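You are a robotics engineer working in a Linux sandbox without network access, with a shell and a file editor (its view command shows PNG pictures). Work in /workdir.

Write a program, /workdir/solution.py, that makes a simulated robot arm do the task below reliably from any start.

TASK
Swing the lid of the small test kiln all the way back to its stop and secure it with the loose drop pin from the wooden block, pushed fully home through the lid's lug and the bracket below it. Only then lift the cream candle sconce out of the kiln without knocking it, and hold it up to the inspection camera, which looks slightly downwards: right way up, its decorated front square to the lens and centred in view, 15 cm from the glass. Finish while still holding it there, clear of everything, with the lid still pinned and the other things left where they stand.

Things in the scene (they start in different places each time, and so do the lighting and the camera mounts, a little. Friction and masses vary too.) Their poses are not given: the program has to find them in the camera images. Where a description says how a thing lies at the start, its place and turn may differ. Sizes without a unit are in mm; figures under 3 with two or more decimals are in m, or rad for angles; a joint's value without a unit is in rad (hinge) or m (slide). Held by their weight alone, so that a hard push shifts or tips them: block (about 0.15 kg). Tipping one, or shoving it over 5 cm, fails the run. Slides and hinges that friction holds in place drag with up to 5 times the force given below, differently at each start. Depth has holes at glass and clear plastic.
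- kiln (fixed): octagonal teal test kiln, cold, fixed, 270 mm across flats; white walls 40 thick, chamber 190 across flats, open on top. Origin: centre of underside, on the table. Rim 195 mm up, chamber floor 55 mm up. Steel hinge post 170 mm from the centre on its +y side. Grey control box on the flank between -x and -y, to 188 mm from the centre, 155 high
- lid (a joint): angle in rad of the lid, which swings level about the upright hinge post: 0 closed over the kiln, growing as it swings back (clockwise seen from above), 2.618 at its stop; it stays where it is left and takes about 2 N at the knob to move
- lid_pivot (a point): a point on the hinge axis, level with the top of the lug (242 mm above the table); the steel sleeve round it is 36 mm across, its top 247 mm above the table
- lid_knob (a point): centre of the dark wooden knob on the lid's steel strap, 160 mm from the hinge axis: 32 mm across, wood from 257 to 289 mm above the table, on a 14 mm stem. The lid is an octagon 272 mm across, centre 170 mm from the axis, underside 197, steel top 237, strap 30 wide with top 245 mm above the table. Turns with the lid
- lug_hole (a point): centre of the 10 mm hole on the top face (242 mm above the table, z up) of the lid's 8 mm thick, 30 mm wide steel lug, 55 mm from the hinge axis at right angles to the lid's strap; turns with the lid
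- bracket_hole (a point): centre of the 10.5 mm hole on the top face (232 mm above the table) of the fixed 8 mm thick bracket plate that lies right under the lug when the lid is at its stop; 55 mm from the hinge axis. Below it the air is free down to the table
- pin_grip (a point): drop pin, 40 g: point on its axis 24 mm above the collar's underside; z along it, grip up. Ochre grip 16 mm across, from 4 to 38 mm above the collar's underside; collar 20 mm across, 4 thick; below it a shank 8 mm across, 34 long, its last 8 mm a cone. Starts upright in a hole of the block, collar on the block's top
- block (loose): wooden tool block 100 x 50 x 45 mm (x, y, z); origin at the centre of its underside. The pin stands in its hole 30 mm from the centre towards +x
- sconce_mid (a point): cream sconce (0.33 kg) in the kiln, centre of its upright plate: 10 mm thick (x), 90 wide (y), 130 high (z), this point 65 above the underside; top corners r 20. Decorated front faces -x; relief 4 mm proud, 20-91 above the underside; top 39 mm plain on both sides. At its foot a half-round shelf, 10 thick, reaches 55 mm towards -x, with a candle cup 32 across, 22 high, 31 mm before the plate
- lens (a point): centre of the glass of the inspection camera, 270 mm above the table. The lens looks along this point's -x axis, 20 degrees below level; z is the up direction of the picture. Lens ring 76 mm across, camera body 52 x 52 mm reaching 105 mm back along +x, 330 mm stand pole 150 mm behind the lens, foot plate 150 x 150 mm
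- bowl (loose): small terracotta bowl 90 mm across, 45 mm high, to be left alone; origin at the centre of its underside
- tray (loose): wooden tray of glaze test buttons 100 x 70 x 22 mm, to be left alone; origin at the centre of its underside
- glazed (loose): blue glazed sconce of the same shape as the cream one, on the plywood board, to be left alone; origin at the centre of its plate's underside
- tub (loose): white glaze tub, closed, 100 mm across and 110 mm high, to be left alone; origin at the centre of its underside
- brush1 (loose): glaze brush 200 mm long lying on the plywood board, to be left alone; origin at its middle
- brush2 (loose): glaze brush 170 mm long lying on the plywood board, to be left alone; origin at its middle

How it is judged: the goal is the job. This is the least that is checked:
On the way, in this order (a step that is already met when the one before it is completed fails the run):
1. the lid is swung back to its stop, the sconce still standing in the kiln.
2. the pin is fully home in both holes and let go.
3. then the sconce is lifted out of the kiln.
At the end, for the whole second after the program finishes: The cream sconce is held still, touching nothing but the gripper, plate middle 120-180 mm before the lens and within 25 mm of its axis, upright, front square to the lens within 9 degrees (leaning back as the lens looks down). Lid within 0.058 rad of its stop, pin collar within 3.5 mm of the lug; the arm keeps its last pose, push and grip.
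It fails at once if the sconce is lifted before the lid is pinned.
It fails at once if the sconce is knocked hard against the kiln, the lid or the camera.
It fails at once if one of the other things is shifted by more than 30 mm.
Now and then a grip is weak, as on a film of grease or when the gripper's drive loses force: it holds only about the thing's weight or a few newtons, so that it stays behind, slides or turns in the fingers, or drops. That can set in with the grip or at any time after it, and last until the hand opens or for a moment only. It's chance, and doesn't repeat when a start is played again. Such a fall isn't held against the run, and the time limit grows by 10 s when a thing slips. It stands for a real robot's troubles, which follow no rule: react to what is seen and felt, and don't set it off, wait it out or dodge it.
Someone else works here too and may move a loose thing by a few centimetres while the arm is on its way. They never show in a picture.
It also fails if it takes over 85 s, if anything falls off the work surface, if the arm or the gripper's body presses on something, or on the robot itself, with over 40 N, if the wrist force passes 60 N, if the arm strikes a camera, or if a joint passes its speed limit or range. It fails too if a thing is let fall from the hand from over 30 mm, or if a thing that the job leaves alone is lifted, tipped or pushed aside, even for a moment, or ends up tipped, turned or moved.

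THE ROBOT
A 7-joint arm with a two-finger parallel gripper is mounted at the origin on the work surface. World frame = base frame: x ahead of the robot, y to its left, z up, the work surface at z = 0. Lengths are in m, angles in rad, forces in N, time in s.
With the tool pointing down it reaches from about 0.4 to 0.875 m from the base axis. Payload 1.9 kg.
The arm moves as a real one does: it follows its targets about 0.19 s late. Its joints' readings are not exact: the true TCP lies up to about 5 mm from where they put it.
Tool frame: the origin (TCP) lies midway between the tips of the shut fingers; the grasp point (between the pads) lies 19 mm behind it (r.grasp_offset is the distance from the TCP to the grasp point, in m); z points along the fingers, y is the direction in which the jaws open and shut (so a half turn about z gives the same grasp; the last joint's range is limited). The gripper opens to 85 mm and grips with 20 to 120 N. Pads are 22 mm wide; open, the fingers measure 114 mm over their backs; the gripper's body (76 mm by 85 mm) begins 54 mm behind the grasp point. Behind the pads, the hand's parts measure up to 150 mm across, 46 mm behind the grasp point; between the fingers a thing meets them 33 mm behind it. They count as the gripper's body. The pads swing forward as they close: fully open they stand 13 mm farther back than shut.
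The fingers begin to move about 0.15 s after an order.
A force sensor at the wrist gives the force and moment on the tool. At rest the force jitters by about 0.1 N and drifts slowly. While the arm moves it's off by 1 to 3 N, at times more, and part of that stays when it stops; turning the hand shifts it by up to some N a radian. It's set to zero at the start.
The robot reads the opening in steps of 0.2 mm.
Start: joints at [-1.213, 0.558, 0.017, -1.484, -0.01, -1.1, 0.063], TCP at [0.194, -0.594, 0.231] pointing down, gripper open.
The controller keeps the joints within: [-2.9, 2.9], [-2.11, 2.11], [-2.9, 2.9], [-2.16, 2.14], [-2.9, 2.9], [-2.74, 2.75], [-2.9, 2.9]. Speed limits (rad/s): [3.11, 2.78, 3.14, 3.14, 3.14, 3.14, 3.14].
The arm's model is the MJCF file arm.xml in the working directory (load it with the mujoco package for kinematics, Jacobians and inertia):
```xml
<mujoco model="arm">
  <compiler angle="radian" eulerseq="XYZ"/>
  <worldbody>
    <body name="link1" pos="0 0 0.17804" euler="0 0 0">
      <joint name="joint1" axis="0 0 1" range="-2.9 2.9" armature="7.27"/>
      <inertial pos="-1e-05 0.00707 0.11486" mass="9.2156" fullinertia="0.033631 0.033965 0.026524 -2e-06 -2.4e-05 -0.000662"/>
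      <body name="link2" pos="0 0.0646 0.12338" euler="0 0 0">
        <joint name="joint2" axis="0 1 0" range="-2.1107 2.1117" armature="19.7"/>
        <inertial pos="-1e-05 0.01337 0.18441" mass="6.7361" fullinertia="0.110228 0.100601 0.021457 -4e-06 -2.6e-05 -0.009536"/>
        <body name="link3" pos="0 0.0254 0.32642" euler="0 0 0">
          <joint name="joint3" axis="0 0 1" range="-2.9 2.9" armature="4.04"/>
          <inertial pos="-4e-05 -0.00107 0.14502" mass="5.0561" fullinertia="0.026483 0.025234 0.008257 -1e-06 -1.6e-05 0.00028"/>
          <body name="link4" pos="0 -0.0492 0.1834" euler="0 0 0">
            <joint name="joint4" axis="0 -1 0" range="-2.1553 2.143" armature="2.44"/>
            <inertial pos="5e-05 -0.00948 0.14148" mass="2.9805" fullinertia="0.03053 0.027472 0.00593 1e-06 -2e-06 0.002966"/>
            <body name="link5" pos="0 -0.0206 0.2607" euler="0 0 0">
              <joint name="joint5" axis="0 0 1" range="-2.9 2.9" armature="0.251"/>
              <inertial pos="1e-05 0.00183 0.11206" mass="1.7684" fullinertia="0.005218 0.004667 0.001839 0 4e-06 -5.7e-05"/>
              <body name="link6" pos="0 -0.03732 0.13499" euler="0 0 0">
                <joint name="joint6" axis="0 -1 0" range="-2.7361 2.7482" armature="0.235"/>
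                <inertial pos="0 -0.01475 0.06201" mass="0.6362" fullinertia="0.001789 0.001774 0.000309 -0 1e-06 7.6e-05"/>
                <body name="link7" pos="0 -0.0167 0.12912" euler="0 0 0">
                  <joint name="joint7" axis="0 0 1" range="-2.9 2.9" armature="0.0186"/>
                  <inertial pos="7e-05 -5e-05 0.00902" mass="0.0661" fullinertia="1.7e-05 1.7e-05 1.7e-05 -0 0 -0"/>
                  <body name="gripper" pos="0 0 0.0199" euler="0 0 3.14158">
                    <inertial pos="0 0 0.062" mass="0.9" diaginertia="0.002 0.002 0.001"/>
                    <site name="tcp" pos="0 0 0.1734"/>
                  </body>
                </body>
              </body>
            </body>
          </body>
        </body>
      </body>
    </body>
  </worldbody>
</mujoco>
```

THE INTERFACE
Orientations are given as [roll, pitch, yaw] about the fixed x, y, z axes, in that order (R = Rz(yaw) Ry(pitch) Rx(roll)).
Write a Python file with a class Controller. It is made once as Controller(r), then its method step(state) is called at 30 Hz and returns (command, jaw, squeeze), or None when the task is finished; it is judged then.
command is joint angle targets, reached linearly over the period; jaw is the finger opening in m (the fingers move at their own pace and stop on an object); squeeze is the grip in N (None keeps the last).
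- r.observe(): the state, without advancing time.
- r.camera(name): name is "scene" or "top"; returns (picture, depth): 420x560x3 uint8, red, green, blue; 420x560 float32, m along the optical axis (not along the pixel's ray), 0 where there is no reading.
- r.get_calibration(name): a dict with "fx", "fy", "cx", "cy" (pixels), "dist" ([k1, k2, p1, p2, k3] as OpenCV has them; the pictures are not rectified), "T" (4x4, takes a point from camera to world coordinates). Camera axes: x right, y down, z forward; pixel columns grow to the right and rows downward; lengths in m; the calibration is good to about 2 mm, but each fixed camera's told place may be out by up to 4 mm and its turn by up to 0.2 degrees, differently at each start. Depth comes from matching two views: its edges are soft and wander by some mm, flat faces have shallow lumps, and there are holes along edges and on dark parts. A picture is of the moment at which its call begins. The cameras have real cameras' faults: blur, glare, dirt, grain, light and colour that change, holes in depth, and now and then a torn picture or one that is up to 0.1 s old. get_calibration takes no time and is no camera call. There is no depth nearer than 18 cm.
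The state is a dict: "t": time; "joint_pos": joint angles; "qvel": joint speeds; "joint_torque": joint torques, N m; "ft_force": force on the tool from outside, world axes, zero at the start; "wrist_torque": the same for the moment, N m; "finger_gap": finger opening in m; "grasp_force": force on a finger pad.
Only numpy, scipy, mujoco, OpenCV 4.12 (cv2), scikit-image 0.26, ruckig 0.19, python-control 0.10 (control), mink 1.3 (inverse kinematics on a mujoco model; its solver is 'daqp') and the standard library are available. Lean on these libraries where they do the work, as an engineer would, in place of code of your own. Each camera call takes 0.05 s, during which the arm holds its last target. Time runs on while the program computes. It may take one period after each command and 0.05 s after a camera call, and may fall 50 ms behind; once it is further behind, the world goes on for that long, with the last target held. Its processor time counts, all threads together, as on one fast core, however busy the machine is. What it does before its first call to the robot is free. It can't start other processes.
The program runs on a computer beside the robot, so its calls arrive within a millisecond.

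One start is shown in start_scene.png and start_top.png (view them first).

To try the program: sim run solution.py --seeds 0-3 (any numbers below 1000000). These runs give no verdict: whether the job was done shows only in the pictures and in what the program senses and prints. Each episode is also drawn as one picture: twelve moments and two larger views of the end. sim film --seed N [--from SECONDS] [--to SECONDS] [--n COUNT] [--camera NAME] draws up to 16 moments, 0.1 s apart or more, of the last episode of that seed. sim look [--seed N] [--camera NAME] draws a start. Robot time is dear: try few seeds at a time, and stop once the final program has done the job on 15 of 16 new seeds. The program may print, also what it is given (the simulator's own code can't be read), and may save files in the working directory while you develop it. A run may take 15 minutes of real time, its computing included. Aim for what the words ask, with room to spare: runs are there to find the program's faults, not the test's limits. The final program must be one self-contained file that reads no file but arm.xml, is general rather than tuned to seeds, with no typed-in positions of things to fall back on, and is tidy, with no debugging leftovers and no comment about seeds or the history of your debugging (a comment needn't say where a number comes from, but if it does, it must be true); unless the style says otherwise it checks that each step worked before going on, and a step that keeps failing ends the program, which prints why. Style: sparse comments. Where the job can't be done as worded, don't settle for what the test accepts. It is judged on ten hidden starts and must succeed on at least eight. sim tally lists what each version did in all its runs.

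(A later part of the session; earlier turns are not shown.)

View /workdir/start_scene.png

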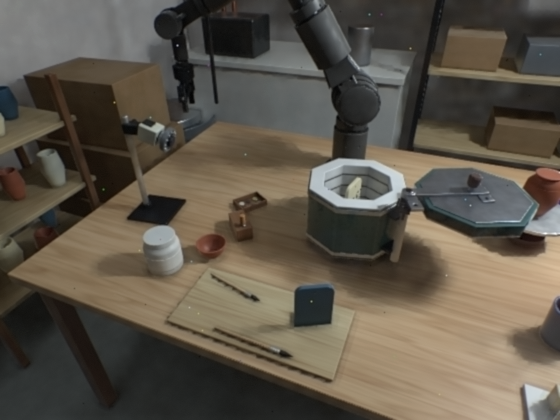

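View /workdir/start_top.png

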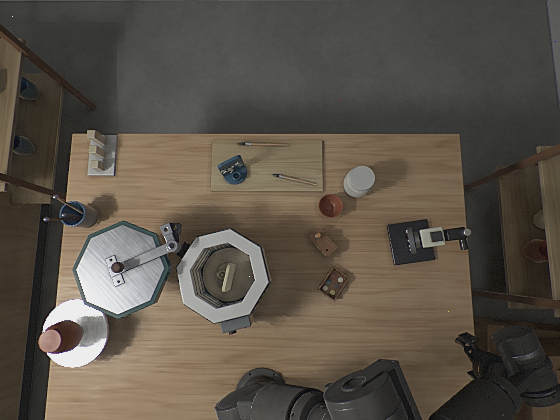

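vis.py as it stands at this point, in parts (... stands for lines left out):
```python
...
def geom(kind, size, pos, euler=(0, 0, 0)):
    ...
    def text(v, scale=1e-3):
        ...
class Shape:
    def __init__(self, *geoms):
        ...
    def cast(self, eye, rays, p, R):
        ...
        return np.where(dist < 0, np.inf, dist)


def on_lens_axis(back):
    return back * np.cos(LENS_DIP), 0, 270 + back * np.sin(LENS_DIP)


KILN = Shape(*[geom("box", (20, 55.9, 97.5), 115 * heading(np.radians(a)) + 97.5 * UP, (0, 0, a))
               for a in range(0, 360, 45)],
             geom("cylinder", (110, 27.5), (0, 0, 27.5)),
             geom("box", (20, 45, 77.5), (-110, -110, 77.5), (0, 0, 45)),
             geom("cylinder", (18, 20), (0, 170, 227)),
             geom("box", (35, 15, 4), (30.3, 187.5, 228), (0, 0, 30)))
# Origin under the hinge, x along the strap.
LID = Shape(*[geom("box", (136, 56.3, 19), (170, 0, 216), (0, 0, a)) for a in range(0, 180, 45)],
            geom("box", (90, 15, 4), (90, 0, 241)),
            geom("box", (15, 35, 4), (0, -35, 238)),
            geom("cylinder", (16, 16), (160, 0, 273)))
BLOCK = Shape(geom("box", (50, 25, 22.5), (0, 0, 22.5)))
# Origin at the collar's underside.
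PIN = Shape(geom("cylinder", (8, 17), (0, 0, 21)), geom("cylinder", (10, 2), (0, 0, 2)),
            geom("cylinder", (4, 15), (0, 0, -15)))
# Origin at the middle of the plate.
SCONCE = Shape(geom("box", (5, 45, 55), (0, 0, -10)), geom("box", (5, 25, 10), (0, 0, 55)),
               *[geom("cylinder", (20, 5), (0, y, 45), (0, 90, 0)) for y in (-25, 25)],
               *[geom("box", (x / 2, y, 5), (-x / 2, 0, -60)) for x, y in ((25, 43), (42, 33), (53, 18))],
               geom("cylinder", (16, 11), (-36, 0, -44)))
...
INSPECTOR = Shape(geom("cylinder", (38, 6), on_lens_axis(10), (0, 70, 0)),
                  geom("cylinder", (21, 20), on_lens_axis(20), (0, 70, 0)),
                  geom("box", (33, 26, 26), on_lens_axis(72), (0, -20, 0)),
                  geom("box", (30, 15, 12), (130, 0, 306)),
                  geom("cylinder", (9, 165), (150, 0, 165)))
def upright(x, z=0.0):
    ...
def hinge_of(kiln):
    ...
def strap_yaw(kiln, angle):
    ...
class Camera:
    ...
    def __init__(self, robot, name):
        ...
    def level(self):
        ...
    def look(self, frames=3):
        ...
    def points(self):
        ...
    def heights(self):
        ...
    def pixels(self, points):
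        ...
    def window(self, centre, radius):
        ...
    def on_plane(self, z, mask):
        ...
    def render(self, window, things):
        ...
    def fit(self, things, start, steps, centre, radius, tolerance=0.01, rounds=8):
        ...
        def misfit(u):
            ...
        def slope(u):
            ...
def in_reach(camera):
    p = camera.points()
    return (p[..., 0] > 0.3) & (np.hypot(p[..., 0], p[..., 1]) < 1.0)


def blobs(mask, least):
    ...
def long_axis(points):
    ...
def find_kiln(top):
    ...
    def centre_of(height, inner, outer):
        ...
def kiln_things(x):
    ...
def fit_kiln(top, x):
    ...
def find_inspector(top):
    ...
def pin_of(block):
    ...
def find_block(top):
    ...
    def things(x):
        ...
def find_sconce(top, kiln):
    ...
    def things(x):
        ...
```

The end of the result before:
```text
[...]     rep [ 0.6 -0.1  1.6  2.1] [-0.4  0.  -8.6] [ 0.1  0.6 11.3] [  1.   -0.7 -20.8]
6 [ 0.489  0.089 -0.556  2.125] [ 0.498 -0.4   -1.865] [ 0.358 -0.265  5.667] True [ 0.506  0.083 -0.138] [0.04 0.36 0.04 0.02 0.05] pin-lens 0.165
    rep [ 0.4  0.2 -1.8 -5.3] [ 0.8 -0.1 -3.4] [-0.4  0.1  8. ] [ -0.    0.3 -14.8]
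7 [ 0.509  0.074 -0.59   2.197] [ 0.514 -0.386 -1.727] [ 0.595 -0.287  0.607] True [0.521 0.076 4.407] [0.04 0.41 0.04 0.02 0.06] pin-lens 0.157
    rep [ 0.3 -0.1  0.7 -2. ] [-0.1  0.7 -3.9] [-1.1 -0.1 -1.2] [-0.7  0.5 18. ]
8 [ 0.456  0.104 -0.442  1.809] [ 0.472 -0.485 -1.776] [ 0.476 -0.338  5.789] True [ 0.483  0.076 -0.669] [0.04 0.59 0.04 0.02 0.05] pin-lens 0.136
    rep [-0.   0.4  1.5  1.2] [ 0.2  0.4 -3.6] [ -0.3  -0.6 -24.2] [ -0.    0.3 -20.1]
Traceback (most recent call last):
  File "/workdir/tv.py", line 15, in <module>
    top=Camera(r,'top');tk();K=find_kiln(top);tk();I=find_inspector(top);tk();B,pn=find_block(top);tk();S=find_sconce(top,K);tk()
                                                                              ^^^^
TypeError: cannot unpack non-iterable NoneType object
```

```bash
cd /workdir; python - <<'E'
s=open('vis.py').read()
s=s.replace("""    return (p[..., 0] > 0.3) & (np.hypot(p[..., 0], p[..., 1]) < 1.0)""","""    radius = np.hypot(p[..., 0], p[..., 1])
    return (p[..., 0] > 0.1) & (radius > 0.22) & (radius < 1.0)""")
open('vis.py','w').write(s)
E
OMP_NUM_THREADS=1 python tv.py | tail -6
```

View /workdir/a.png

View /workdir/b.png

```text
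9 [ 0.539 -0.048 -0.445  1.769] [ 0.557 -0.459 -1.886] [ 0.297 -0.326  6.041] True [ 0.514 -0.067  3.978] [0.04 0.42 0.03 0.02 0.05] pin-lens 0.264
    rep [-0.2 -0.1 -1.  -0.2] [ 0.4 -0.6 -8.7] [ 0.4 -1.   3.4] [ -0.8   0.4 -20.2]
10 [ 0.451  0.064 -0.622  1.985] [ 0.544 -0.478 -1.561] [ 0.6   -0.125  5.699] True [ 0.466  0.035 -0.433] [0.04 0.37 0.04 0.02 0.04] pin-lens 0.346
    rep [-0.  -0.3  0.4  1.5] [-1.3 -1.3 13.8] [ 1.6 -0.6 -5.7] [-0.3 -1.2  4.4]
11 [ 0.479  0.106 -0.648  2.284] [ 0.447 -0.548 -1.496] [ 0.556 -0.329  6.269] True [0.472 0.113 3.608] [0.04 0.52 0.06 0.02 0.04] pin-lens 0.259
    rep [0.2 0.1 1.8 3.7] [ 0.9 -0.2 -5.6] [ 0.8 -0.3 -8.7] [ 0.3 -1.2 10. ]
```

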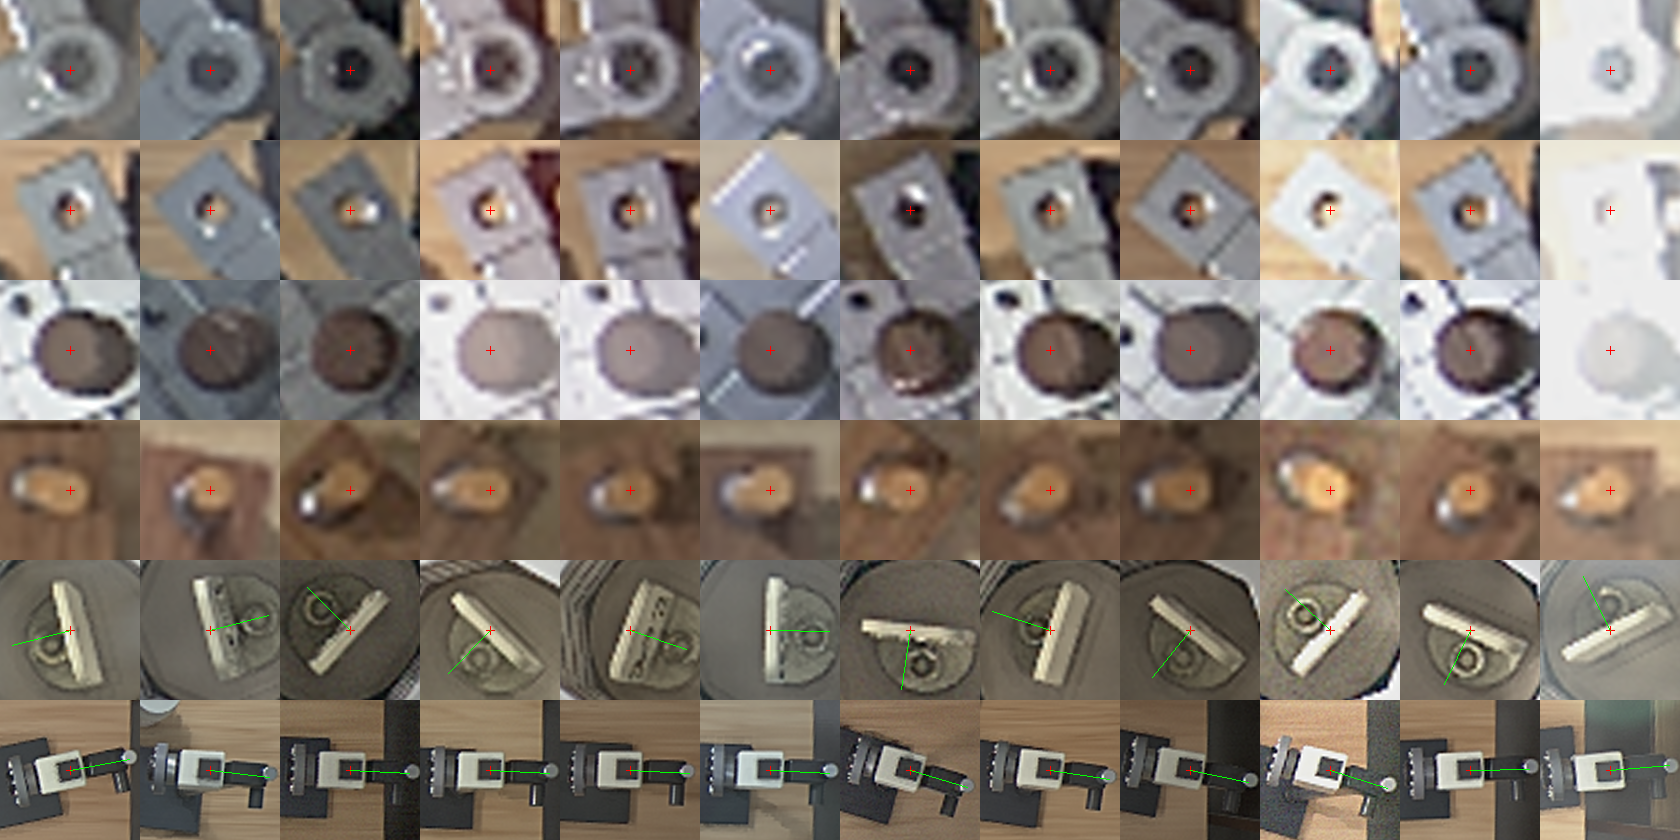

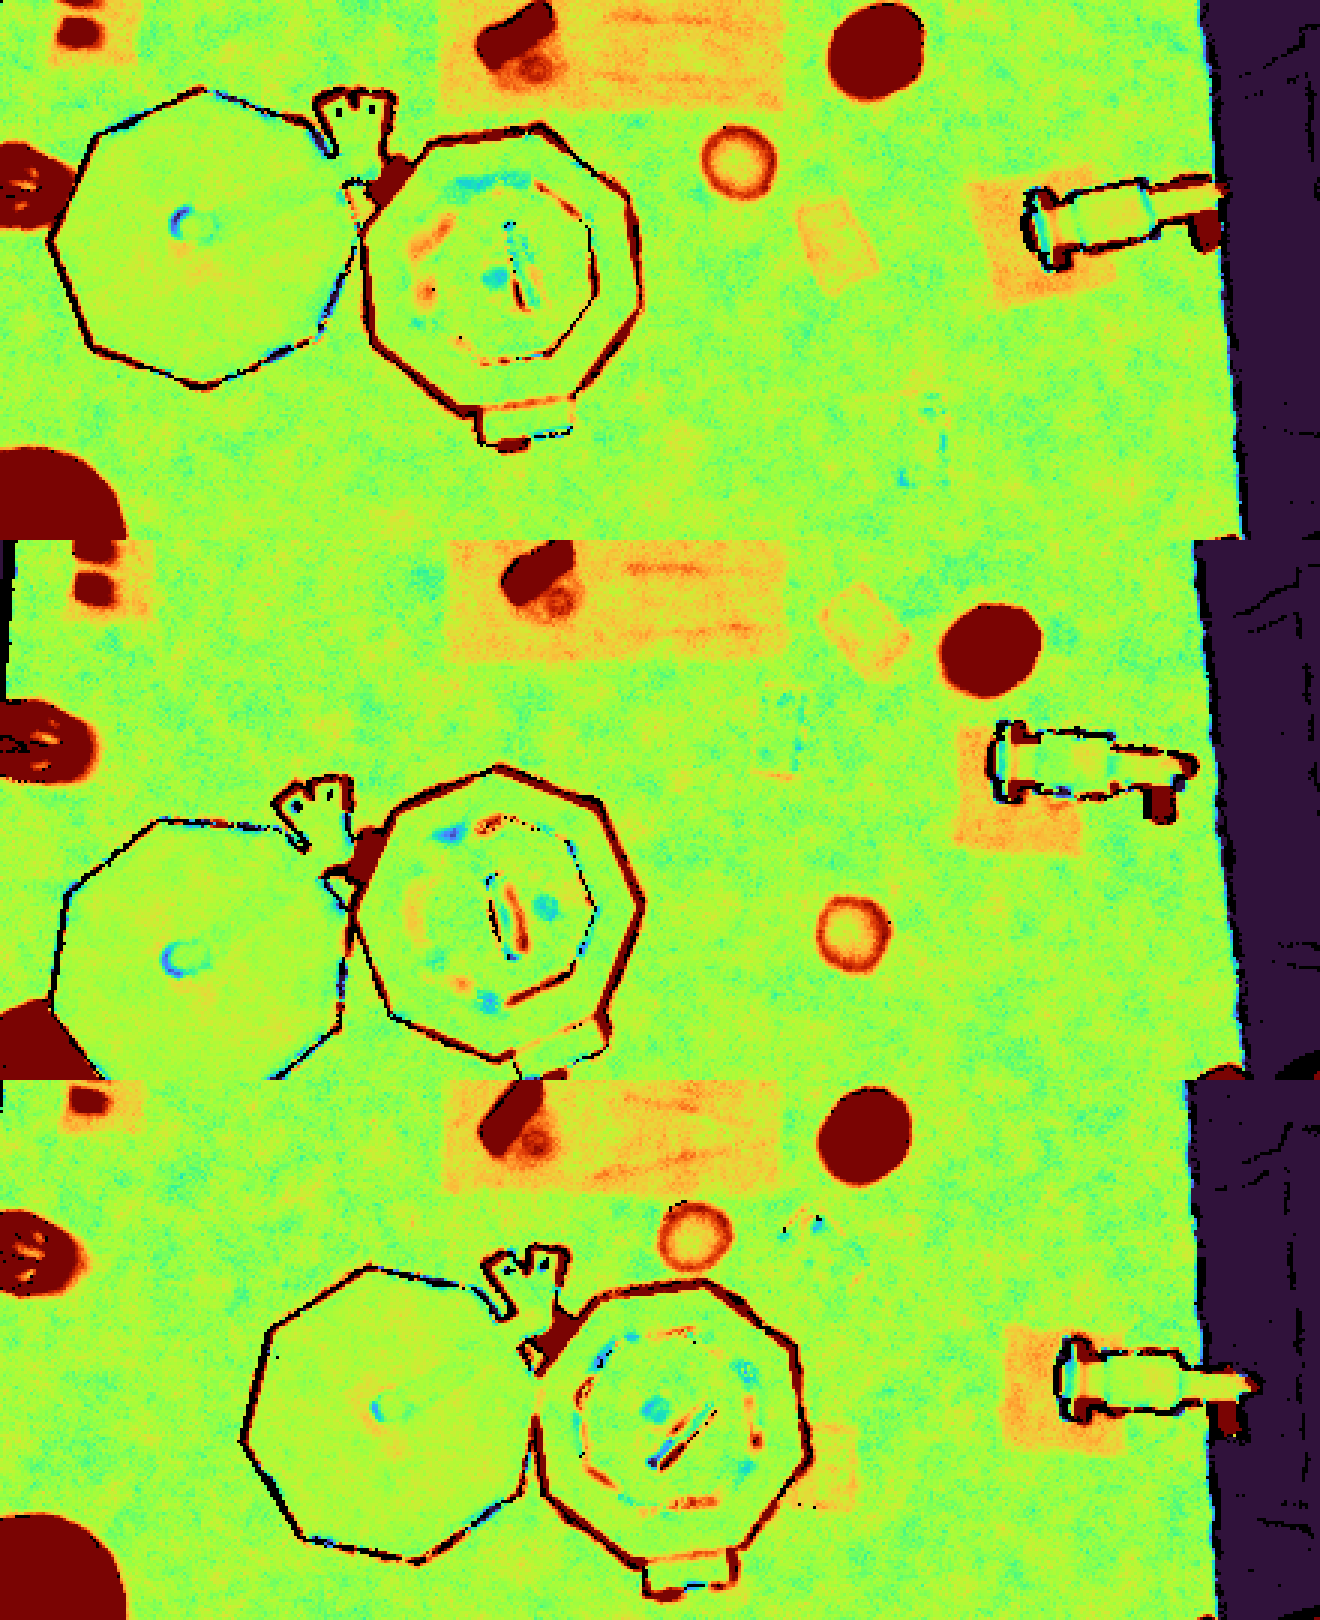

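```bash
cd /workdir; sed -i 's/geom("box", (20, 55.9, 97.5), 115 \* heading/geom("box", (21, 56.7, 97.5), 116 * heading/; s/geom("cylinder", (16, 11), (-36, 0, -44))/geom("cylinder", (16, 8), (-36, 0, -47))/' vis.py
cat > arm.py <<'E'
# ---------------------------------------------------------------- motion

def tool_down(yaw, tilt=0.0):
    """Fingers down, tool x along yaw, the hand leaning by tilt towards that direction."""
    return rot("z", yaw) @ rot("y", tilt) @ rot("x", np.pi)


def profile(start, goal, speed, accel):
    """Jerk-limited positions from start to goal, one per period."""
    n = len(start)
    job = ruckig.InputParameter(n)
    job.current_position, job.target_position = list(start), list(goal)
    job.max_velocity = list(np.broadcast_to(speed, n))
    job.max_acceleration = list(np.broadcast_to(accel, n))
    job.max_jerk = list(8 * np.broadcast_to(accel, n))
    job.synchronization = ruckig.Synchronization.Phase
    path = ruckig.Trajectory(n)
    ruckig.Ruckig(n).calculate(job, path)
    for t in np.arange(DT, path.duration + DT, DT):
        yield np.array(path.at_time(min(t, path.duration))[0])


class Arm:
    """Kinematics and moves. The moves are generators that yield once per period."""

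    def __init__(self):
        self.model = mujoco.MjModel.from_xml_path("arm.xml")
        self.config = mink.Configuration(self.model)
        self.tcp = mink.FrameTask("tcp", "site", position_cost=1.0, orientation_cost=0.3)
        self.elbow = mink.PostureTask(self.model, cost=[0, 0, 0.01, 0, 0, 0, 0])
        self.elbow.set_target(np.zeros(7))
        self.limits = [mink.ConfigurationLimit(self.model, min_distance_from_limits=0.015)]
        self.jaw, self.squeeze, self.zero = 0.085, 40.0, np.zeros(3)
        self.state = self.q = self.p = self.R = None

    def start(self, state):
        self.state = state
        self.set_joints(np.array(state["joint_pos"]))

    def fk(self, q):
        self.config.update(q)
        site = self.config.data.site("tcp")
        return site.xpos.copy(), site.xmat.reshape(3, 3).copy()

    def ik(self, p, R, seed, rounds):
        self.config.update(seed)
        self.tcp.set_target(mink.SE3.from_rotation_and_translation(mink.SO3.from_matrix(R), p))
        for _ in range(rounds):
            step = mink.solve_ik(self.config, [self.tcp, self.elbow], 1.0, "daqp", 1e-6, limits=self.limits)
            self.config.integrate_inplace(step / max(1.0, np.abs(step).max() / 0.5), 1.0)
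            if np.abs(step).max() < 1e-4:
                break
        return self.config.q

    def solve(self, p, R):
        """Elbow-up joints for a pose, or None if it is out of reach."""
        seed = np.array([np.arctan2(p[1], p[0]), 0.4, 0, -1.6, 0, -1.14, 0])
        turn = self.fk(seed)[1].T @ R
        seed[6] = np.clip(np.arctan2(turn[1, 0] - turn[0, 1], turn[0, 0] + turn[1, 1]), -2.8, 2.8)
        q = self.ik(p, R, seed, 15)
        got_p, got_R = self.fk(q)
        if np.linalg.norm(got_p - p) < 0.001 and np.abs(got_R - R).max() < 0.01 and abs(q[6]) < 2.8:
            return q
        return None

    def pose(self):
        return self.fk(np.array(self.state["joint_pos"]))

    def force(self):
        return np.array(self.state["ft_force"]) - self.zero

    def gap(self):
        return self.state["finger_gap"]

    def set_joints(self, q):
        self.q = q
        self.p, self.R = self.fk(q)

    def set_pose(self, p, R=None):
        self.p, self.R = np.array(p), self.R if R is None else R
        step = self.ik(self.p, self.R, self.q, 3) - self.q
        self.q = self.q + step / max(1.0, np.abs(step).max() / (2.2 * DT))

    def wait(self, seconds):
        for _ in range(round(seconds / DT)):
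            yield

    def settle(self):
        for _ in range(20):
            yield
            if np.linalg.norm(self.pose()[0] - self.p) < 0.001 and np.abs(self.state["qvel"]).max() < 0.02:
                return

    def tare(self):
        readings = []
        for _ in range(4):
            yield
            readings.append(self.state["ft_force"])
        self.zero = np.mean(readings, 0)

    def swing_to(self, p, R, pace=1.0):
        goal = self.solve(p, R)
        if goal is None:
            raise Failure(f"cannot reach {np.round(p, 3)}")
        scale = pace * np.array([1, 1, 1, 1, 1.5, 1.5, 2])
        for q in profile(self.q, goal, 1.0 * scale, 2.0 * scale):
            self.set_joints(q)
            yield

    def move(self, p, R=None, speed=0.25, guard=None):
        """Straight move; stops and returns False if the force passes guard."""
        p0, R0 = self.p, self.R
        turn = Rotation.from_matrix((R0 if R is None else R) @ R0.T).as_rotvec()
        length = max(np.linalg.norm(p - p0), 0.15 * np.linalg.norm(turn), 1e-4)
        for (s,) in profile([0.0], [length], speed, 0.8):
            if guard and np.linalg.norm(self.force()) > guard:
                self.set_joints(np.array(self.state["joint_pos"]))
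                return False
            self.set_pose(p0 + (p - p0) * s / length, Rotation.from_rotvec(turn * s / length).as_matrix() @ R0)
            yield
        return True

    def give(self, axes=np.diag([1.0, 1, 0]), dead=0.5):
        """One period's yielding to the contact force."""
        f = axes @ self.force()
        size = np.linalg.norm(f)
        return f / max(size, 1e-9) * np.clip(size - dead, 0, 25) * GIVE * DT

    def grip(self, squeeze, seconds=1.0):
        """Closes the fingers, letting the thing centre the hand between them."""
        self.jaw, self.squeeze = 0.0, squeeze
        across = np.outer(self.R[:, 1], self.R[:, 1])
        for _ in range(round(seconds / DT)):
            self.set_pose(self.p + self.give(across))
            yield

    def release(self, gap):
        self.jaw = gap
        for _ in range(30):
            yield
            if self.gap() > gap - 0.004:
                return

GIVE = 0.0003

E
cat > task0.py <<'E'
class Controller:
    def __init__(self, r):
        self.arm = Arm(); self.r=r
        self.top, self.side = Camera(r, "top"), Camera(r, "scene")
        self.arm.start(r.observe())
        self.job = self.run(); self.log=[]; self.ph=''
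    def step(self, state):
        a=self.arm; a.state = state
        try: next(self.job)
        except StopIteration:
            import pickle; pickle.dump((self.log,self.pics),open('/workdir/log.pkl','wb')); return None
        self.log.append((state['t'],self.ph,a.p.copy(),a.pose()[0],a.force(),a.gap(),state['grasp_force'],state['wrist_torque']))
        return a.q,a.jaw,a.squeeze
    def snap(self): self.pics.append([self.r.camera(n) for n in('top','scene')])
    def run(self):
        a=self.arm; self.pics=[]
        K=find_kiln(self.top);B=find_block(self.top)[0];H=hinge_of(K)
        def knob(an,z=.257): return H+KNOB_R*heading(strap_yaw(K,an))+z*UP
        def Rk(an): return tool_down(strap_yaw(K,an))
        yield from a.move(at(a.p,.42))
        a.jaw=.06
        yield from a.swing_to(knob(K[3],.40),Rk(K[3])); print(a.q)
        self.ph='down'
        yield from a.move(knob(K[3])); yield from a.settle(); yield from a.tare()
        self.ph='grip'
        yield from a.grip(30,1.2)
        self.ph='arc';off=a.p-knob(K[3]);an=K[3]
        while an<LID_STOP+.08:
            rad=heading(strap_yaw(K,an));tan=np.cross(rad,UP)
            if a.force()@tan<-20: break
            off=off+a.give(np.outer(rad,rad))
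            an+=DT*(.06 if an<LID_STOP-.08 else .01)/KNOB_R
            a.set_pose(knob(an)+off,Rk(an)); yield
        self.ph='hold'; yield from a.wait(.5)
        self.ph='relax'
        for _ in range(45): a.set_pose(a.p+a.give()); yield
        et=(a.pose()[0]-knob(LID_STOP))@tan
        self.ph='open';yield from a.release(.06)
        yield from a.move(a.p,rot('z',-np.pi/2)@a.R);yield from a.settle(); yield from a.tare()
        self.ph='grip2';yield from a.grip(30,2)
        er=(a.pose()[0]-knob(LID_STOP))@rad; e=et*tan+er*rad; print('e',et,er,e)
        yield from a.release(.05);self.ph='topin'
        yield from a.move(at(a.p,.38))
        P=pin_of(B)+e; R=tool_down(np.pi/2)
        yield from a.swing_to(at(P,.38),R); self.snap()
        yield from a.move(at(P,.12)); yield from a.settle();self.snap()
        yield from a.move(at(P,.056),speed=.1); yield from a.settle(); yield from a.tare()
        self.ph='grippin';yield from a.grip(40,1.2)
        self.ph='lift';yield from a.move(at(a.p,.11),speed=.08);yield from a.move(at(a.p,.38))
        hole=H+LUG_R*tan+e
        yield from a.swing_to(at(hole,.35),R)
        yield from a.move(at(hole,.242+.011+.034+.010));yield from a.settle();self.snap(); yield from a.tare()
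        self.ph='insert'
        for _ in range(240):
            if a.force()[2]>12: break
            a.set_pose(a.p+a.give()-UP*.01*DT); yield
        yield from a.wait(.5);self.snap()
        print('hole',a.pose()[0]-hole)
E
cat head.py vis.py arm.py task0.py > t0.py; sim run t0.py --seeds 0
cat > pl.py <<'E'
import pickle,numpy as np,sys
np.set_printoptions(precision=1,suppress=True,linewidth=200)
L=pickle.load(open(sys.argv[1],'rb'))[0];n=int(sys.argv[2])
for i,l in enumerate(L):
    if l[1] in sys.argv[3:] and i%n==0: print('%.2f'%l[0],l[1],l[3]*1e3,(l[2]-l[3])*1e3,l[4],'%.1f %.1f'%(l[5]*1e3,l[6]))
E
python pl.py log.pkl 3 grip arc hold relax grip2 grippin lift insert
```

```text
seed 0: ran (33.28 s, 0.42 s of it while the program computed)
  peaks (forces smoothed over 0.04 s; joint_speed as a share of its limit): {'wrist_N': 45.7, 'joint_speed': 0.62}
  printed:
    [ 6.39722073e-01  5.73734107e-01  4.74073222e-07 -1.01522804e+00
     -2.57791984e-07 -1.55263051e+00 -1.36257703e+00]
    e -0.00034986833755292797 0.0018145543273043701 [-1.36884306e-05  1.84792529e-03  0.00000000e+00]
    hole [4.33323936e-04 7.67229672e-06 2.86109433e-01]
seed 0 drawn, picture: /workdir/pics/film_13_0.png
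1 run
6.02 grip [559.7 374.3 257.7] [-0.1 -0.1 -0.7] [-0.1  0.1 -0. ] 60.0 0.0
6.12 grip [559.6 374.3 257.4] [-0.1 -0.  -0.4] [-0.1  0.2 -0.2] 58.6 0.0
6.22 grip [559.6 374.3 257. ] [-0. -0.  0.] [-0.1 -0.2 -0.1] 44.2 0.0
6.32 grip [559.6 374.3 257. ] [-0.1 -0.1 -0. ] [-3.5 -2.5  5.3] 30.6 29.2
6.42 grip [559.6 374.3 257. ] [-0.1 -0.1  0. ] [-2.3 -0.5  9.1] 30.6 30.5
6.52 grip [559.6 374.3 257. ] [-0.2 -0.1  0. ] [-2.4 -0.5  9.5] 30.6 30.6
6.62 grip [559.7 374.3 257. ] [-0.3 -0.1  0. ] [-2.3 -0.4  9.5] 30.6 30.6
6.72 grip [559.6 374.3 257. ] [-0.3 -0.1  0. ] [-2.4 -0.5  9.5] 30.6 30.6
6.82 grip [559.6 374.2 257. ] [-0.3 -0.1  0. ] [-2.3 -0.4  9.4] 30.6 30.6
6.92 grip [559.6 374.3 257. ] [-0.4 -0.2  0. ] [-2.4 -0.5  9.4] 30.6 30.6
7.02 grip [559.6 374.3 257. ] [-0.4 -0.2  0. ] [-2.4 -0.5  9.5] 30.6 30.6
7.12 grip [559.6 374.3 257. ] [-0.5 -0.2  0. ] [-2.3 -0.5  9.5] 30.6 30.6
7.22 arc [559.6 374.3 257. ] [5.  2.2 0. ] [-2.4 -0.5  9.5] 30.6 30.6
7.32 arc [559.7 374.3 256.8] [10.5  4.4  0.2] [-5.  -0.8 31.8] 30.6 32.5
7.42 arc [562.  375.4 256.8] [13.9  5.   0.2] [  0.4 -11.4  26.2] 30.6 32.0
7.52 arc [566.4 377.4 256.8] [15.4  4.4  0.2] [  4.3 -18.8  30.3] 30.6 32.3
7.62 arc [571.9 379.4 256.7] [15.9  3.4  0.3] [  2.6 -17.7  31.6] 30.6 32.5
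7.72 arc [577.4 381.3 256.7] [16.3  2.4  0.3] [  0.4 -13.8  31.3] 30.6 32.4
7.82 arc [583.1 383.  256.7] [16.6  1.5  0.3] [ -0.8 -10.8  30.9] 30.6 32.4
7.92 arc [588.8 384.5 256.7] [16.8  0.7  0.3] [-2.5 -7.7 31.5] 30.6 32.3
8.02 arc [594.7 385.7 256.7] [17.  -0.1  0.3] [-3.5 -7.8 30. ] 30.6 32.3
8.12 arc [600.5 386.8 256.7] [17.1 -0.8  0.3] [-4.3 -5.5 30.2] 30.6 32.2
8.22 arc [606.4 387.6 256.7] [17.2 -1.5  0.3] [-5.  -4.1 29.8] 30.6 32.2
8.32 arc [612.3 388.2 256.7] [17.3 -2.2  0.3] [-5.1 -3.9 29.3] 30.6 32.2
8.42 arc [618.3 388.5 256.6] [17.3 -2.9  0.4] [-5.6 -2.8 29.2] 30.6 32.1
8.52 arc [624.2 388.7 256.6] [12.4 -3.2  0.4] [-5.9 -1.2 29. ] 30.6 32.1
8.62 arc [629.3 388.7 256.6] [ 8.3 -3.3  0.4] [-5.6 -2.7 33.2] 30.6 32.5
8.72 arc [631.7 388.6 256.6] [ 6.9 -3.3  0.4] [-6.  -1.3 31.6] 30.6 32.3
8.82 arc [633.  388.5 256.6] [ 6.6 -3.4  0.4] [-6.  -0.8 28.4] 30.6 32.1
8.92 arc [634.1 388.5 256.6] [ 6.5 -3.4  0.4] [-6.  -0.9 28.5] 30.6 32.1
9.02 arc [635.1 388.4 256.6] [ 6.5 -3.5  0.4] [-6.  -0.9 28.3] 30.6 32.1
9.12 arc [636.1 388.3 256.6] [ 6.5 -3.5  0.4] [-6.2 -1.  28. ] 30.6 32.1
9.22 arc [637.1 388.2 256.6] [ 6.5 -3.6  0.4] [-6.1 -0.9 27.7] 30.6 32.0
9.32 arc [638.1 388.2 256.6] [ 6.5 -3.7  0.4] [-5.9 -0.4 27.7] 30.6 32.0
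9.42 arc [639.1 388.1 256.6] [ 6.5 -3.7  0.4] [-5.9 -0.2 27.9] 30.6 32.0
9.52 arc [640.  388.  256.6] [ 6.5 -3.7  0.4] [-6.1 -0.1 27.4] 30.6 32.0
9.62 arc [641.  387.9 256.6] [ 6.5 -3.8  0.4] [-5.6 -0.1 27.8] 30.6 32.0
9.72 arc [642.  387.8 256.6] [ 6.5 -3.8  0.4] [-6.3 -0.2 27.3] 30.6 32.0
9.82 arc [643.  387.7 256.6] [ 6.5 -3.9  0.4] [-5.9  0.1 27.3] 30.6 32.0
9.92 arc [644.  387.6 256.6] [ 6.5 -3.9  0.4] [-6.1  0.4 27.4] 30.6 32.0
10.02 arc [645.  387.5 256.6] [ 6.5 -3.9  0.4] [-6.4  0.5 27. ] 30.6 32.0
10.12 arc [646.  387.3 256.6] [ 6.5 -4.   0.4] [-5.8  0.4 27.2] 30.6 32.0
10.22 arc [646.9 387.2 256.6] [ 6.6 -4.   0.4] [-9.5  0.9 28.6] 30.6 32.2
10.32 arc [646.9 387.2 256.6] [ 7.5 -4.1  0.4] [-13.4   1.4  29.7] 30.6 32.4
10.42 arc [646.9 387.1 256.6] [ 8.5 -4.3  0.4] [-18.3   1.9  31.5] 30.6 32.7
10.52 hold [646.9 387.1 256.5] [ 8.8 -4.3  0.5] [-23.1   2.   32.9] 30.6 33.2
10.62 hold [646.9 387.  256.5] [ 8.9 -4.2  0.5] [-25.8   0.1  35.4] 30.6 33.6
10.72 hold [646.8 387.  256.4] [ 8.9 -4.2  0.6] [-27.1  -0.4  35.5] 30.6 33.7
10.82 hold [646.8 386.9 256.5] [ 8.9 -4.2  0.5] [-27.4  -0.5  35.2] 30.6 33.7
10.92 hold [646.8 386.9 256.5] [ 8.9 -4.2  0.5] [-27.4  -0.5  35. ] 30.6 33.7
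11.02 relax [646.8 386.9 256.4] [ 8.4 -4.2  0.6] [-27.4  -0.5  34.9] 30.6 33.7
11.12 relax [646.8 386.9 256.5] [ 7.7 -4.2  0.5] [-27.5  -0.5  34.9] 30.6 33.7
11.22 relax [646.8 386.9 256.5] [ 6.9 -4.2  0.5] [-27.6  -0.4  34.7] 30.6 33.7
11.32 relax [646.8 386.9 256.5] [ 6.2 -4.2  0.5] [-27.7  -0.7  34.9] 30.6 33.7
11.42 relax [646.8 386.9 256.5] [ 5.4 -4.2  0.5] [-27.7  -0.8  34.9] 30.6 33.7
11.52 relax [646.8 386.9 256.5] [ 4.7 -4.2  0.5] [-28.1  -1.2  34.9] 30.6 33.7
11.62 relax [646.8 386.9 256.4] [ 4.  -4.2  0.6] [-25.    0.9  40.8] 30.6 34.0
11.72 relax [646.8 386.9 256.4] [ 3.3 -4.2  0.6] [-21.9   2.5  36.7] 30.6 33.4
11.82 relax [646.8 386.9 256.4] [ 2.7 -4.1  0.6] [-19.2   4.1  35.2] 30.6 33.1
11.92 relax [646.8 386.9 256.5] [ 2.2 -3.9  0.5] [-16.8   5.4  34.4] 30.6 32.9
12.02 relax [646.8 386.9 256.5] [ 1.7 -3.7  0.5] [-15.2   6.4  33.5] 30.6 32.7
12.12 relax [646.8 386.9 256.5] [ 1.3 -3.5  0.5] [-13.6   7.4  33.1] 30.6 32.6
12.22 relax [646.8 386.9 256.5] [ 1.  -3.3  0.5] [-12.6   8.1  32.7] 30.6 32.5
12.32 relax [646.8 386.9 256.5] [ 0.6 -3.1  0.5] [-11.5   8.8  32.1] 30.6 32.4
12.42 relax [646.8 386.9 256.5] [ 0.3 -2.8  0.5] [-10.9   9.4  31.8] 30.6 32.4
14.72 grip2 [646.6 384.5 256.8] [ 0.4 -0.3  0.2] [ 0. -0. -0.] 60.0 0.0
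14.82 grip2 [646.6 384.5 256.8] [ 0.4 -0.3  0.2] [ 0.   0.1 -0.1] 60.0 0.0
14.92 grip2 [646.6 384.5 256.8] [ 0.4 -0.3  0.2] [ 0.1  0.  -0.3] 54.2 0.0
15.02 grip2 [646.8 385.1 256.9] [ 0.2 -0.8  0.1] [ 0.9 19.1 11.7] 39.5 9.6
15.12 grip2 [647.6 389.3 257.8] [-0.5 -4.2 -0.8] [ 0.9 19.5  6.8] 30.6 29.4
15.22 grip2 [647.6 389.3 257.9] [-0.4 -3.8 -0.9] [ 3.8 16.3  3.3] 30.6 30.0
15.32 grip2 [647.6 389.3 257.8] [-0.3 -3.3 -0.8] [ 4.  15.8  3.6] 30.6 30.0
15.42 grip2 [647.6 389.3 257.8] [-0.2 -2.9 -0.8] [ 3.8 15.8  3.7] 30.6 30.0
15.52 grip2 [647.6 389.3 257.9] [-0.1 -2.4 -0.9] [ 3.8 15.7  3.6] 30.6 30.0
15.62 grip2 [647.6 389.3 257.8] [-0.1 -1.9 -0.8] [ 4.1 15.7  3.7] 30.6 30.0
15.72 grip2 [647.6 389.3 257.8] [ 0.  -1.4 -0.8] [ 4.  15.8  3.7] 30.6 30.0
15.82 grip2 [647.6 389.3 257.9] [ 0.1 -1.  -0.9] [ 4.1 15.3 -1.7] 30.6 29.8
15.92 grip2 [647.6 389.3 257.9] [ 0.2 -0.6 -0.9] [ 4.1 15.  -5.8] 30.6 30.5
16.02 grip2 [647.6 389.3 257.9] [ 0.3 -0.2 -0.9] [ 2.2 14.3 -4.1] 30.6 30.5
16.12 grip2 [647.6 389.3 257.9] [ 0.4  0.2 -0.9] [ 1.  13.6 -3.5] 30.6 30.5
16.22 grip2 [647.6 389.3 257.9] [ 0.4  0.6 -0.9] [-0.2 13.  -3.1] 30.6 30.5
16.32 grip2 [647.6 389.3 257.9] [ 0.5  1.  -0.9] [-1.4 12.5 -2.6] 30.6 30.5
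16.42 grip2 [647.6 389.3 257.9] [ 0.6  1.3 -0.9] [-2.5 11.7 -2.1] 30.6 30.5
16.52 grip2 [647.6 389.3 257.9] [ 0.6  1.6 -0.9] [-3.5 11.5 -1.6] 30.6 30.6
16.62 grip2 [647.6 389.3 257.9] [ 0.7  1.9 -0.9] [-4.3 10.9 -1.3] 30.6 30.6
16.72 grip2 [647.6 389.3 257.9] [ 0.7  2.  -0.9] [-5.3 10.7 -0.9] 30.6 30.6
16.82 grip2 [647.6 389.3 257.9] [ 0.7  2.1 -0.9] [-5.9 10.2 -0.6] 30.6 30.6
16.92 grip2 [647.8 388.5 257.9] [ 0.5  2.8 -0.9] [ 1.1 -1.9  0.5] 36.5 0.0
23.52 grippin [ 363.7 -364.5   56.3] [ 0.3  0.5 -0.3] [-0.   0.1 -0. ] 49.9 0.0
23.62 grippin [ 363.7 -364.5   56.3] [ 0.3  0.5 -0.3] [ 0.  -0.1 -0. ] 49.9 0.0
23.72 grippin [ 363.7 -364.5   56.3] [ 0.2  0.5 -0.3] [-0.  -0.  -0.1] 44.1 0.0
23.82 grippin [ 363.7 -364.5   56.3] [ 0.3  0.5 -0.3] [ 0.  -0.1 -0.2] 29.2 0.0
23.92 grippin [ 363.7 -364.6   56.3] [ 0.3  0.5 -0.3] [-1.3  0.7 12.3] 14.7 40.2
24.02 grippin [ 363.7 -364.6   56.3] [ 0.2  0.5 -0.3] [-1.2  1.   9. ] 14.5 39.7
24.12 grippin [ 363.7 -364.6   56.3] [ 0.2  0.5 -0.3] [-1.2  1.   9.4] 14.5 39.7
24.22 grippin [ 363.7 -364.6   56.3] [ 0.2  0.5 -0.3] [-1.1  0.9  9.4] 14.5 39.7
24.32 grippin [ 363.7 -364.6   56.4] [ 0.2  0.5 -0.4] [-1.2  0.9  9.3] 14.5 39.7
24.42 grippin [ 363.7 -364.6   56.3] [ 0.2  0.5 -0.3] [-1.2  0.9  9.3] 14.5 39.7
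24.52 grippin [ 363.7 -364.6   56.3] [ 0.2  0.5 -0.3] [-1.2  0.9  9.3] 14.5 39.7
24.62 grippin [ 363.7 -364.6   56.3] [ 0.1  0.5 -0.3] [-1.2  1.   9.3] 14.5 39.7
24.72 lift [ 363.7 -364.6   56.3] [ 0.1  0.5 -0.3] [-1.2  0.9  9.3] 14.5 39.7
24.82 lift [ 363.7 -364.6   56.4] [0.1 0.5 2.1] [-1.2  0.9  9.3] 14.5 39.7
24.92 lift [ 363.7 -364.6   56.3] [0.1 0.5 9.4] [-1.2  0.9  9.3] 14.5 39.7
25.02 lift [ 363.4 -364.3   56.6] [ 0.4  0.2 17.1] [-0.1 -0.3 -1.4] 14.5 38.9
25.12 lift [ 361.2 -362.4   60.8] [ 2.6 -1.7 20.9] [ 0.1 -0.4 -1.7] 14.5 39.0
25.22 lift [ 359.7 -361.1   68.9] [ 4.1 -3.  20.8] [ 1.  -1.1 -0.2] 14.5 39.0
25.32 lift [ 360.1 -361.4   78.5] [ 3.7 -2.6 19.2] [-0.5 -0.6 -0.5] 14.5 39.0
25.42 lift [ 361.8 -362.9   87.9] [ 2.  -1.1 17.6] [-0.1  0.5 -0.7] 14.5 39.0
25.52 lift [ 362.6 -363.6   96.4] [ 1.2 -0.4 13.3] [ 0.5 -1.  -1.3] 14.5 39.0
25.62 lift [ 363.1 -364.1  103.8] [0.7 0.  6.2] [ 0.3 -0.6 -0.5] 14.5 39.0
25.72 lift [ 363.5 -364.5  108.4] [0.3 0.4 4.1] [-0.5  0.  -0.2] 14.5 39.0
25.82 lift [ 363.3 -364.3  110. ] [ 0.4  0.3 12.2] [-0.2 -0.3 -0.7] 14.5 39.0
25.92 lift [ 362.8 -363.8  112.8] [ 1.  -0.2 27.1] [ 0.1 -0.1 -1.5] 14.5 39.0
26.02 lift [ 362.5 -363.6  121.9] [ 1.2 -0.4 41.8] [-0.6 -0.6 -1.2] 14.5 39.0
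26.12 lift [ 362.8 -363.8  138.6] [ 1.  -0.2 50. ] [ 0.9 -1.2 -0.9] 14.5 39.0
26.22 lift [ 363.1 -364.1  160.8] [ 0.6  0.1 52.8] [-0.6  0.5 -1.7] 14.5 39.0
26.32 lift [ 363.4 -364.4  185.3] [ 0.4  0.4 53.3] [ 0.2 -0.7 -1.3] 14.5 39.0
26.42 lift [ 363.5 -364.5  210.3] [ 0.3  0.5 53.4] [ 1.1 -1.3 -0.5] 14.5 39.0
26.52 lift [ 363.5 -364.5  235.3] [ 0.3  0.5 53.4] [-0.   0.9 -1. ] 14.5 39.0
26.62 lift [ 363.4 -364.5  260.3] [ 0.4  0.4 53.4] [-1.2  0.7  0.3] 14.5 39.0
26.72 lift [ 363.4 -364.5  285.3] [ 0.4  0.4 53.2] [-0.8 -0.5 -0.7] 14.5 39.0
26.82 lift [ 363.3 -364.4  310.3] [ 0.5  0.4 49.6] [-2.1 -0.5 -0.9] 14.5 39.0
26.92 lift [ 363.4 -364.5  334.6] [ 0.4  0.4 38.9] [-0.   0.7 -0.8] 14.5 39.0
27.02 lift [ 363.5 -364.5  355.5] [ 0.3  0.5 23.8] [-0.2 -1.3  0.3] 14.5 39.0
27.12 lift [ 363.5 -364.6  370.1] [0.3 0.5 9.9] [ 0.9  0.4 -0.3] 14.5 39.0
27.22 lift [ 363.4 -364.5  377.1] [1.7 1.1 2.9] [-0.1 -0.2 -0.2] 14.5 39.0
27.32 lift [ 363.3 -364.5  379.2] [11.   5.1  1. ] [ 0.3  0.1 -1. ] 14.5 39.0
27.42 lift [ 364.  -364.8  380.9] [29.6 15.  -0.4] [-1.2 -0.9 -0.8] 14.5 39.0
27.52 lift [ 372.1 -361.6  383.3] [50.6 28.4 -2.6] [-0.4  0.   0.3] 14.5 39.0
27.62 lift [ 390.8 -352.6  383.6] [70.  45.1 -3. ] [-0.5 -0.5  0.5] 14.5 39.0
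27.72 lift [ 418.5 -337.1  383.4] [86.5 66.8 -3.6] [-1.5 -0.1 -1.1] 14.5 39.0
27.82 lift [ 455.  -313.2  383.4] [93.  88.1 -4.9] [ 0.  -0.4  0. ] 14.5 39.0
27.92 lift [ 497.2 -279.2  382.7] [ 89.2 105.6  -6.3] [ 1.6 -3.1 -1.6] 14.5 39.0
28.02 lift [ 539.7 -236.4  381. ] [ 79.7 119.8  -7.5] [ 2.  -0.7 -0.2] 14.5 39.0
28.12 lift [ 578.9 -186.6  378.8] [ 67.3 131.7  -8.7] [ 0.5 -0.6 -0.5] 14.5 39.0
28.22 lift [ 613.2 -130.8  376. ] [ 53.1 141.9 -10.1] [-0.7  0.9 -0.7] 14.5 39.0
28.32 lift [641.5 -70.  372.6] [ 36.9 147.3 -11.3] [-0.4  0.3 -0. ] 14.5 39.0
28.42 lift [663.1  -5.1 368.6] [ 20.1 138.7 -11.5] [-1.7 -1.2  1.4] 14.5 39.0
28.52 lift [676.7  59.4 363.9] [  6.6 116.9 -10.1] [-1.5 -2.1 -1.7] 14.5 39.0
28.62 lift [682.9 117.2 359.2] [-1.  87.5 -7.8] [ 0.7  0.8 -1.9] 14.5 39.0
28.72 lift [684.  162.3 355.4] [-3.2 56.1 -5.2] [ 0.7  2.4 -1.1] 14.5 39.0
28.82 lift [683.  193.3 352.8] [-2.4 27.4 -2.8] [-0.1 -0.5 -1.2] 14.5 39.0
28.92 lift [681.8 210.3 351.5] [-1.2 10.5 -1.8] [ 0.1  0.8 -0.8] 14.5 39.0
29.02 lift [681. 217. 351.] [-0.5  3.7 -5.8] [ 0.4  0.3 -0.1] 14.5 39.0
29.12 lift [680.7 218.7 350.5] [ -0.2   2.1 -17.4] [ 0.4 -0.2 -0.4] 14.5 39.0
29.22 lift [683.1 220.2 348.8] [ -2.5   0.5 -31.6] [ 0.8 -1.   1.1] 14.5 39.0
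29.32 lift [683.2 220.9 337.2] [ -2.6  -0.2 -33.3] [-0.7 -0.8  1. ] 14.5 39.0
29.42 lift [682.  221.  321.4] [ -1.4  -0.2 -23.7] [-0.4 -0.7  0.6] 14.5 39.0
29.52 lift [681.5 221.  308.5] [ -0.9  -0.3 -11.5] [-0.6  1.4 -1.4] 14.5 39.0
29.62 lift [680.8 221.1 300.8] [-0.2 -0.3 -3.8] [-0.6  0.7 -1.7] 14.5 39.0
29.72 lift [680.7 221.3 298.3] [-0.1 -0.6 -1.3] [ 0.2 -0.1 -1. ] 14.5 39.0
29.82 lift [680.7 221.5 297.6] [-0.1 -0.7 -0.6] [ 0.1  0.3 -0.5] 14.5 39.0
30.02 lift [680.5 221.5 297.1] [ 0.1 -0.8 -0.1] [ 0.1 -0.  -0.5] 14.5 39.0
30.12 insert [680.5 221.5 297. ] [ 0.1 -0.7 -1. ] [-0.  -0.2  0.1] 14.5 39.0
30.22 insert [680.5 221.5 296.8] [ 0.1 -0.8 -1.8] [-0.  -0.2  0.2] 14.5 39.0
30.32 insert [680.5 221.5 296.3] [ 0.1 -0.7 -2.3] [-0.  -0.2  0.1] 14.5 39.0
30.42 insert [680.4 221.5 295.6] [ 0.1 -0.8 -2.6] [ 0.2 -0.3  0.2] 14.5 39.0
30.52 insert [680.4 221.5 294.2] [ 0.1 -0.7 -2.2] [ 0.  -0.3  0.2] 14.5 39.0
30.62 insert [680.4 221.5 292.9] [ 0.2 -0.7 -1.9] [-0.2 -0.3  0. ] 14.5 39.0
30.72 insert [680.4 221.5 291.9] [ 0.2 -0.8 -1.9] [-0.4 -0.   0. ] 14.5 39.0
30.82 insert [680.4 221.5 291. ] [ 0.2 -0.8 -2. ] [-0.1 -0.3  0.3] 14.5 39.0
30.92 insert [680.5 221.  290.1] [ 0.1 -0.3 -2.1] [-0.  -0.5  0.2] 14.5 39.0
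31.02 insert [680.6 220.6 289.1] [-0.   0.1 -2.1] [-0.2 -0.2  0.2] 14.5 39.0
31.12 insert [680.6 220.6 288.1] [ 0.   0.1 -2.1] [-0.1 -0.4  0. ] 14.5 39.0
31.22 insert [680.6 220.6 287.2] [-0.   0.1 -2.2] [-0.2 -0.2  4.3] 14.5 39.4
31.32 insert [680.7 220.7 286.9] [-0.2  0.1 -2.9] [-1.1 -0.3  9.3] 14.5 39.9
31.42 insert [680.8 220.7 286.6] [-0.3  0.  -2.9] [-2.1 -0.5 14.7] 14.5 40.5
31.52 insert [680.9 220.7 286.3] [-0.4  0.  -2.7] [-3.  -0.5 19. ] 14.5 40.9
31.62 insert [681.  220.7 286.2] [-0.4  0.  -2.5] [-3.2 -0.5 20.3] 14.5 41.1
31.72 insert [681.  220.7 286.1] [-0.4  0.  -2.5] [-3.3 -0.4 20.7] 14.5 41.1
31.82 insert [681.  220.7 286.1] [-0.5  0.  -2.4] [-3.3 -0.5 21. ] 14.5 41.1
```

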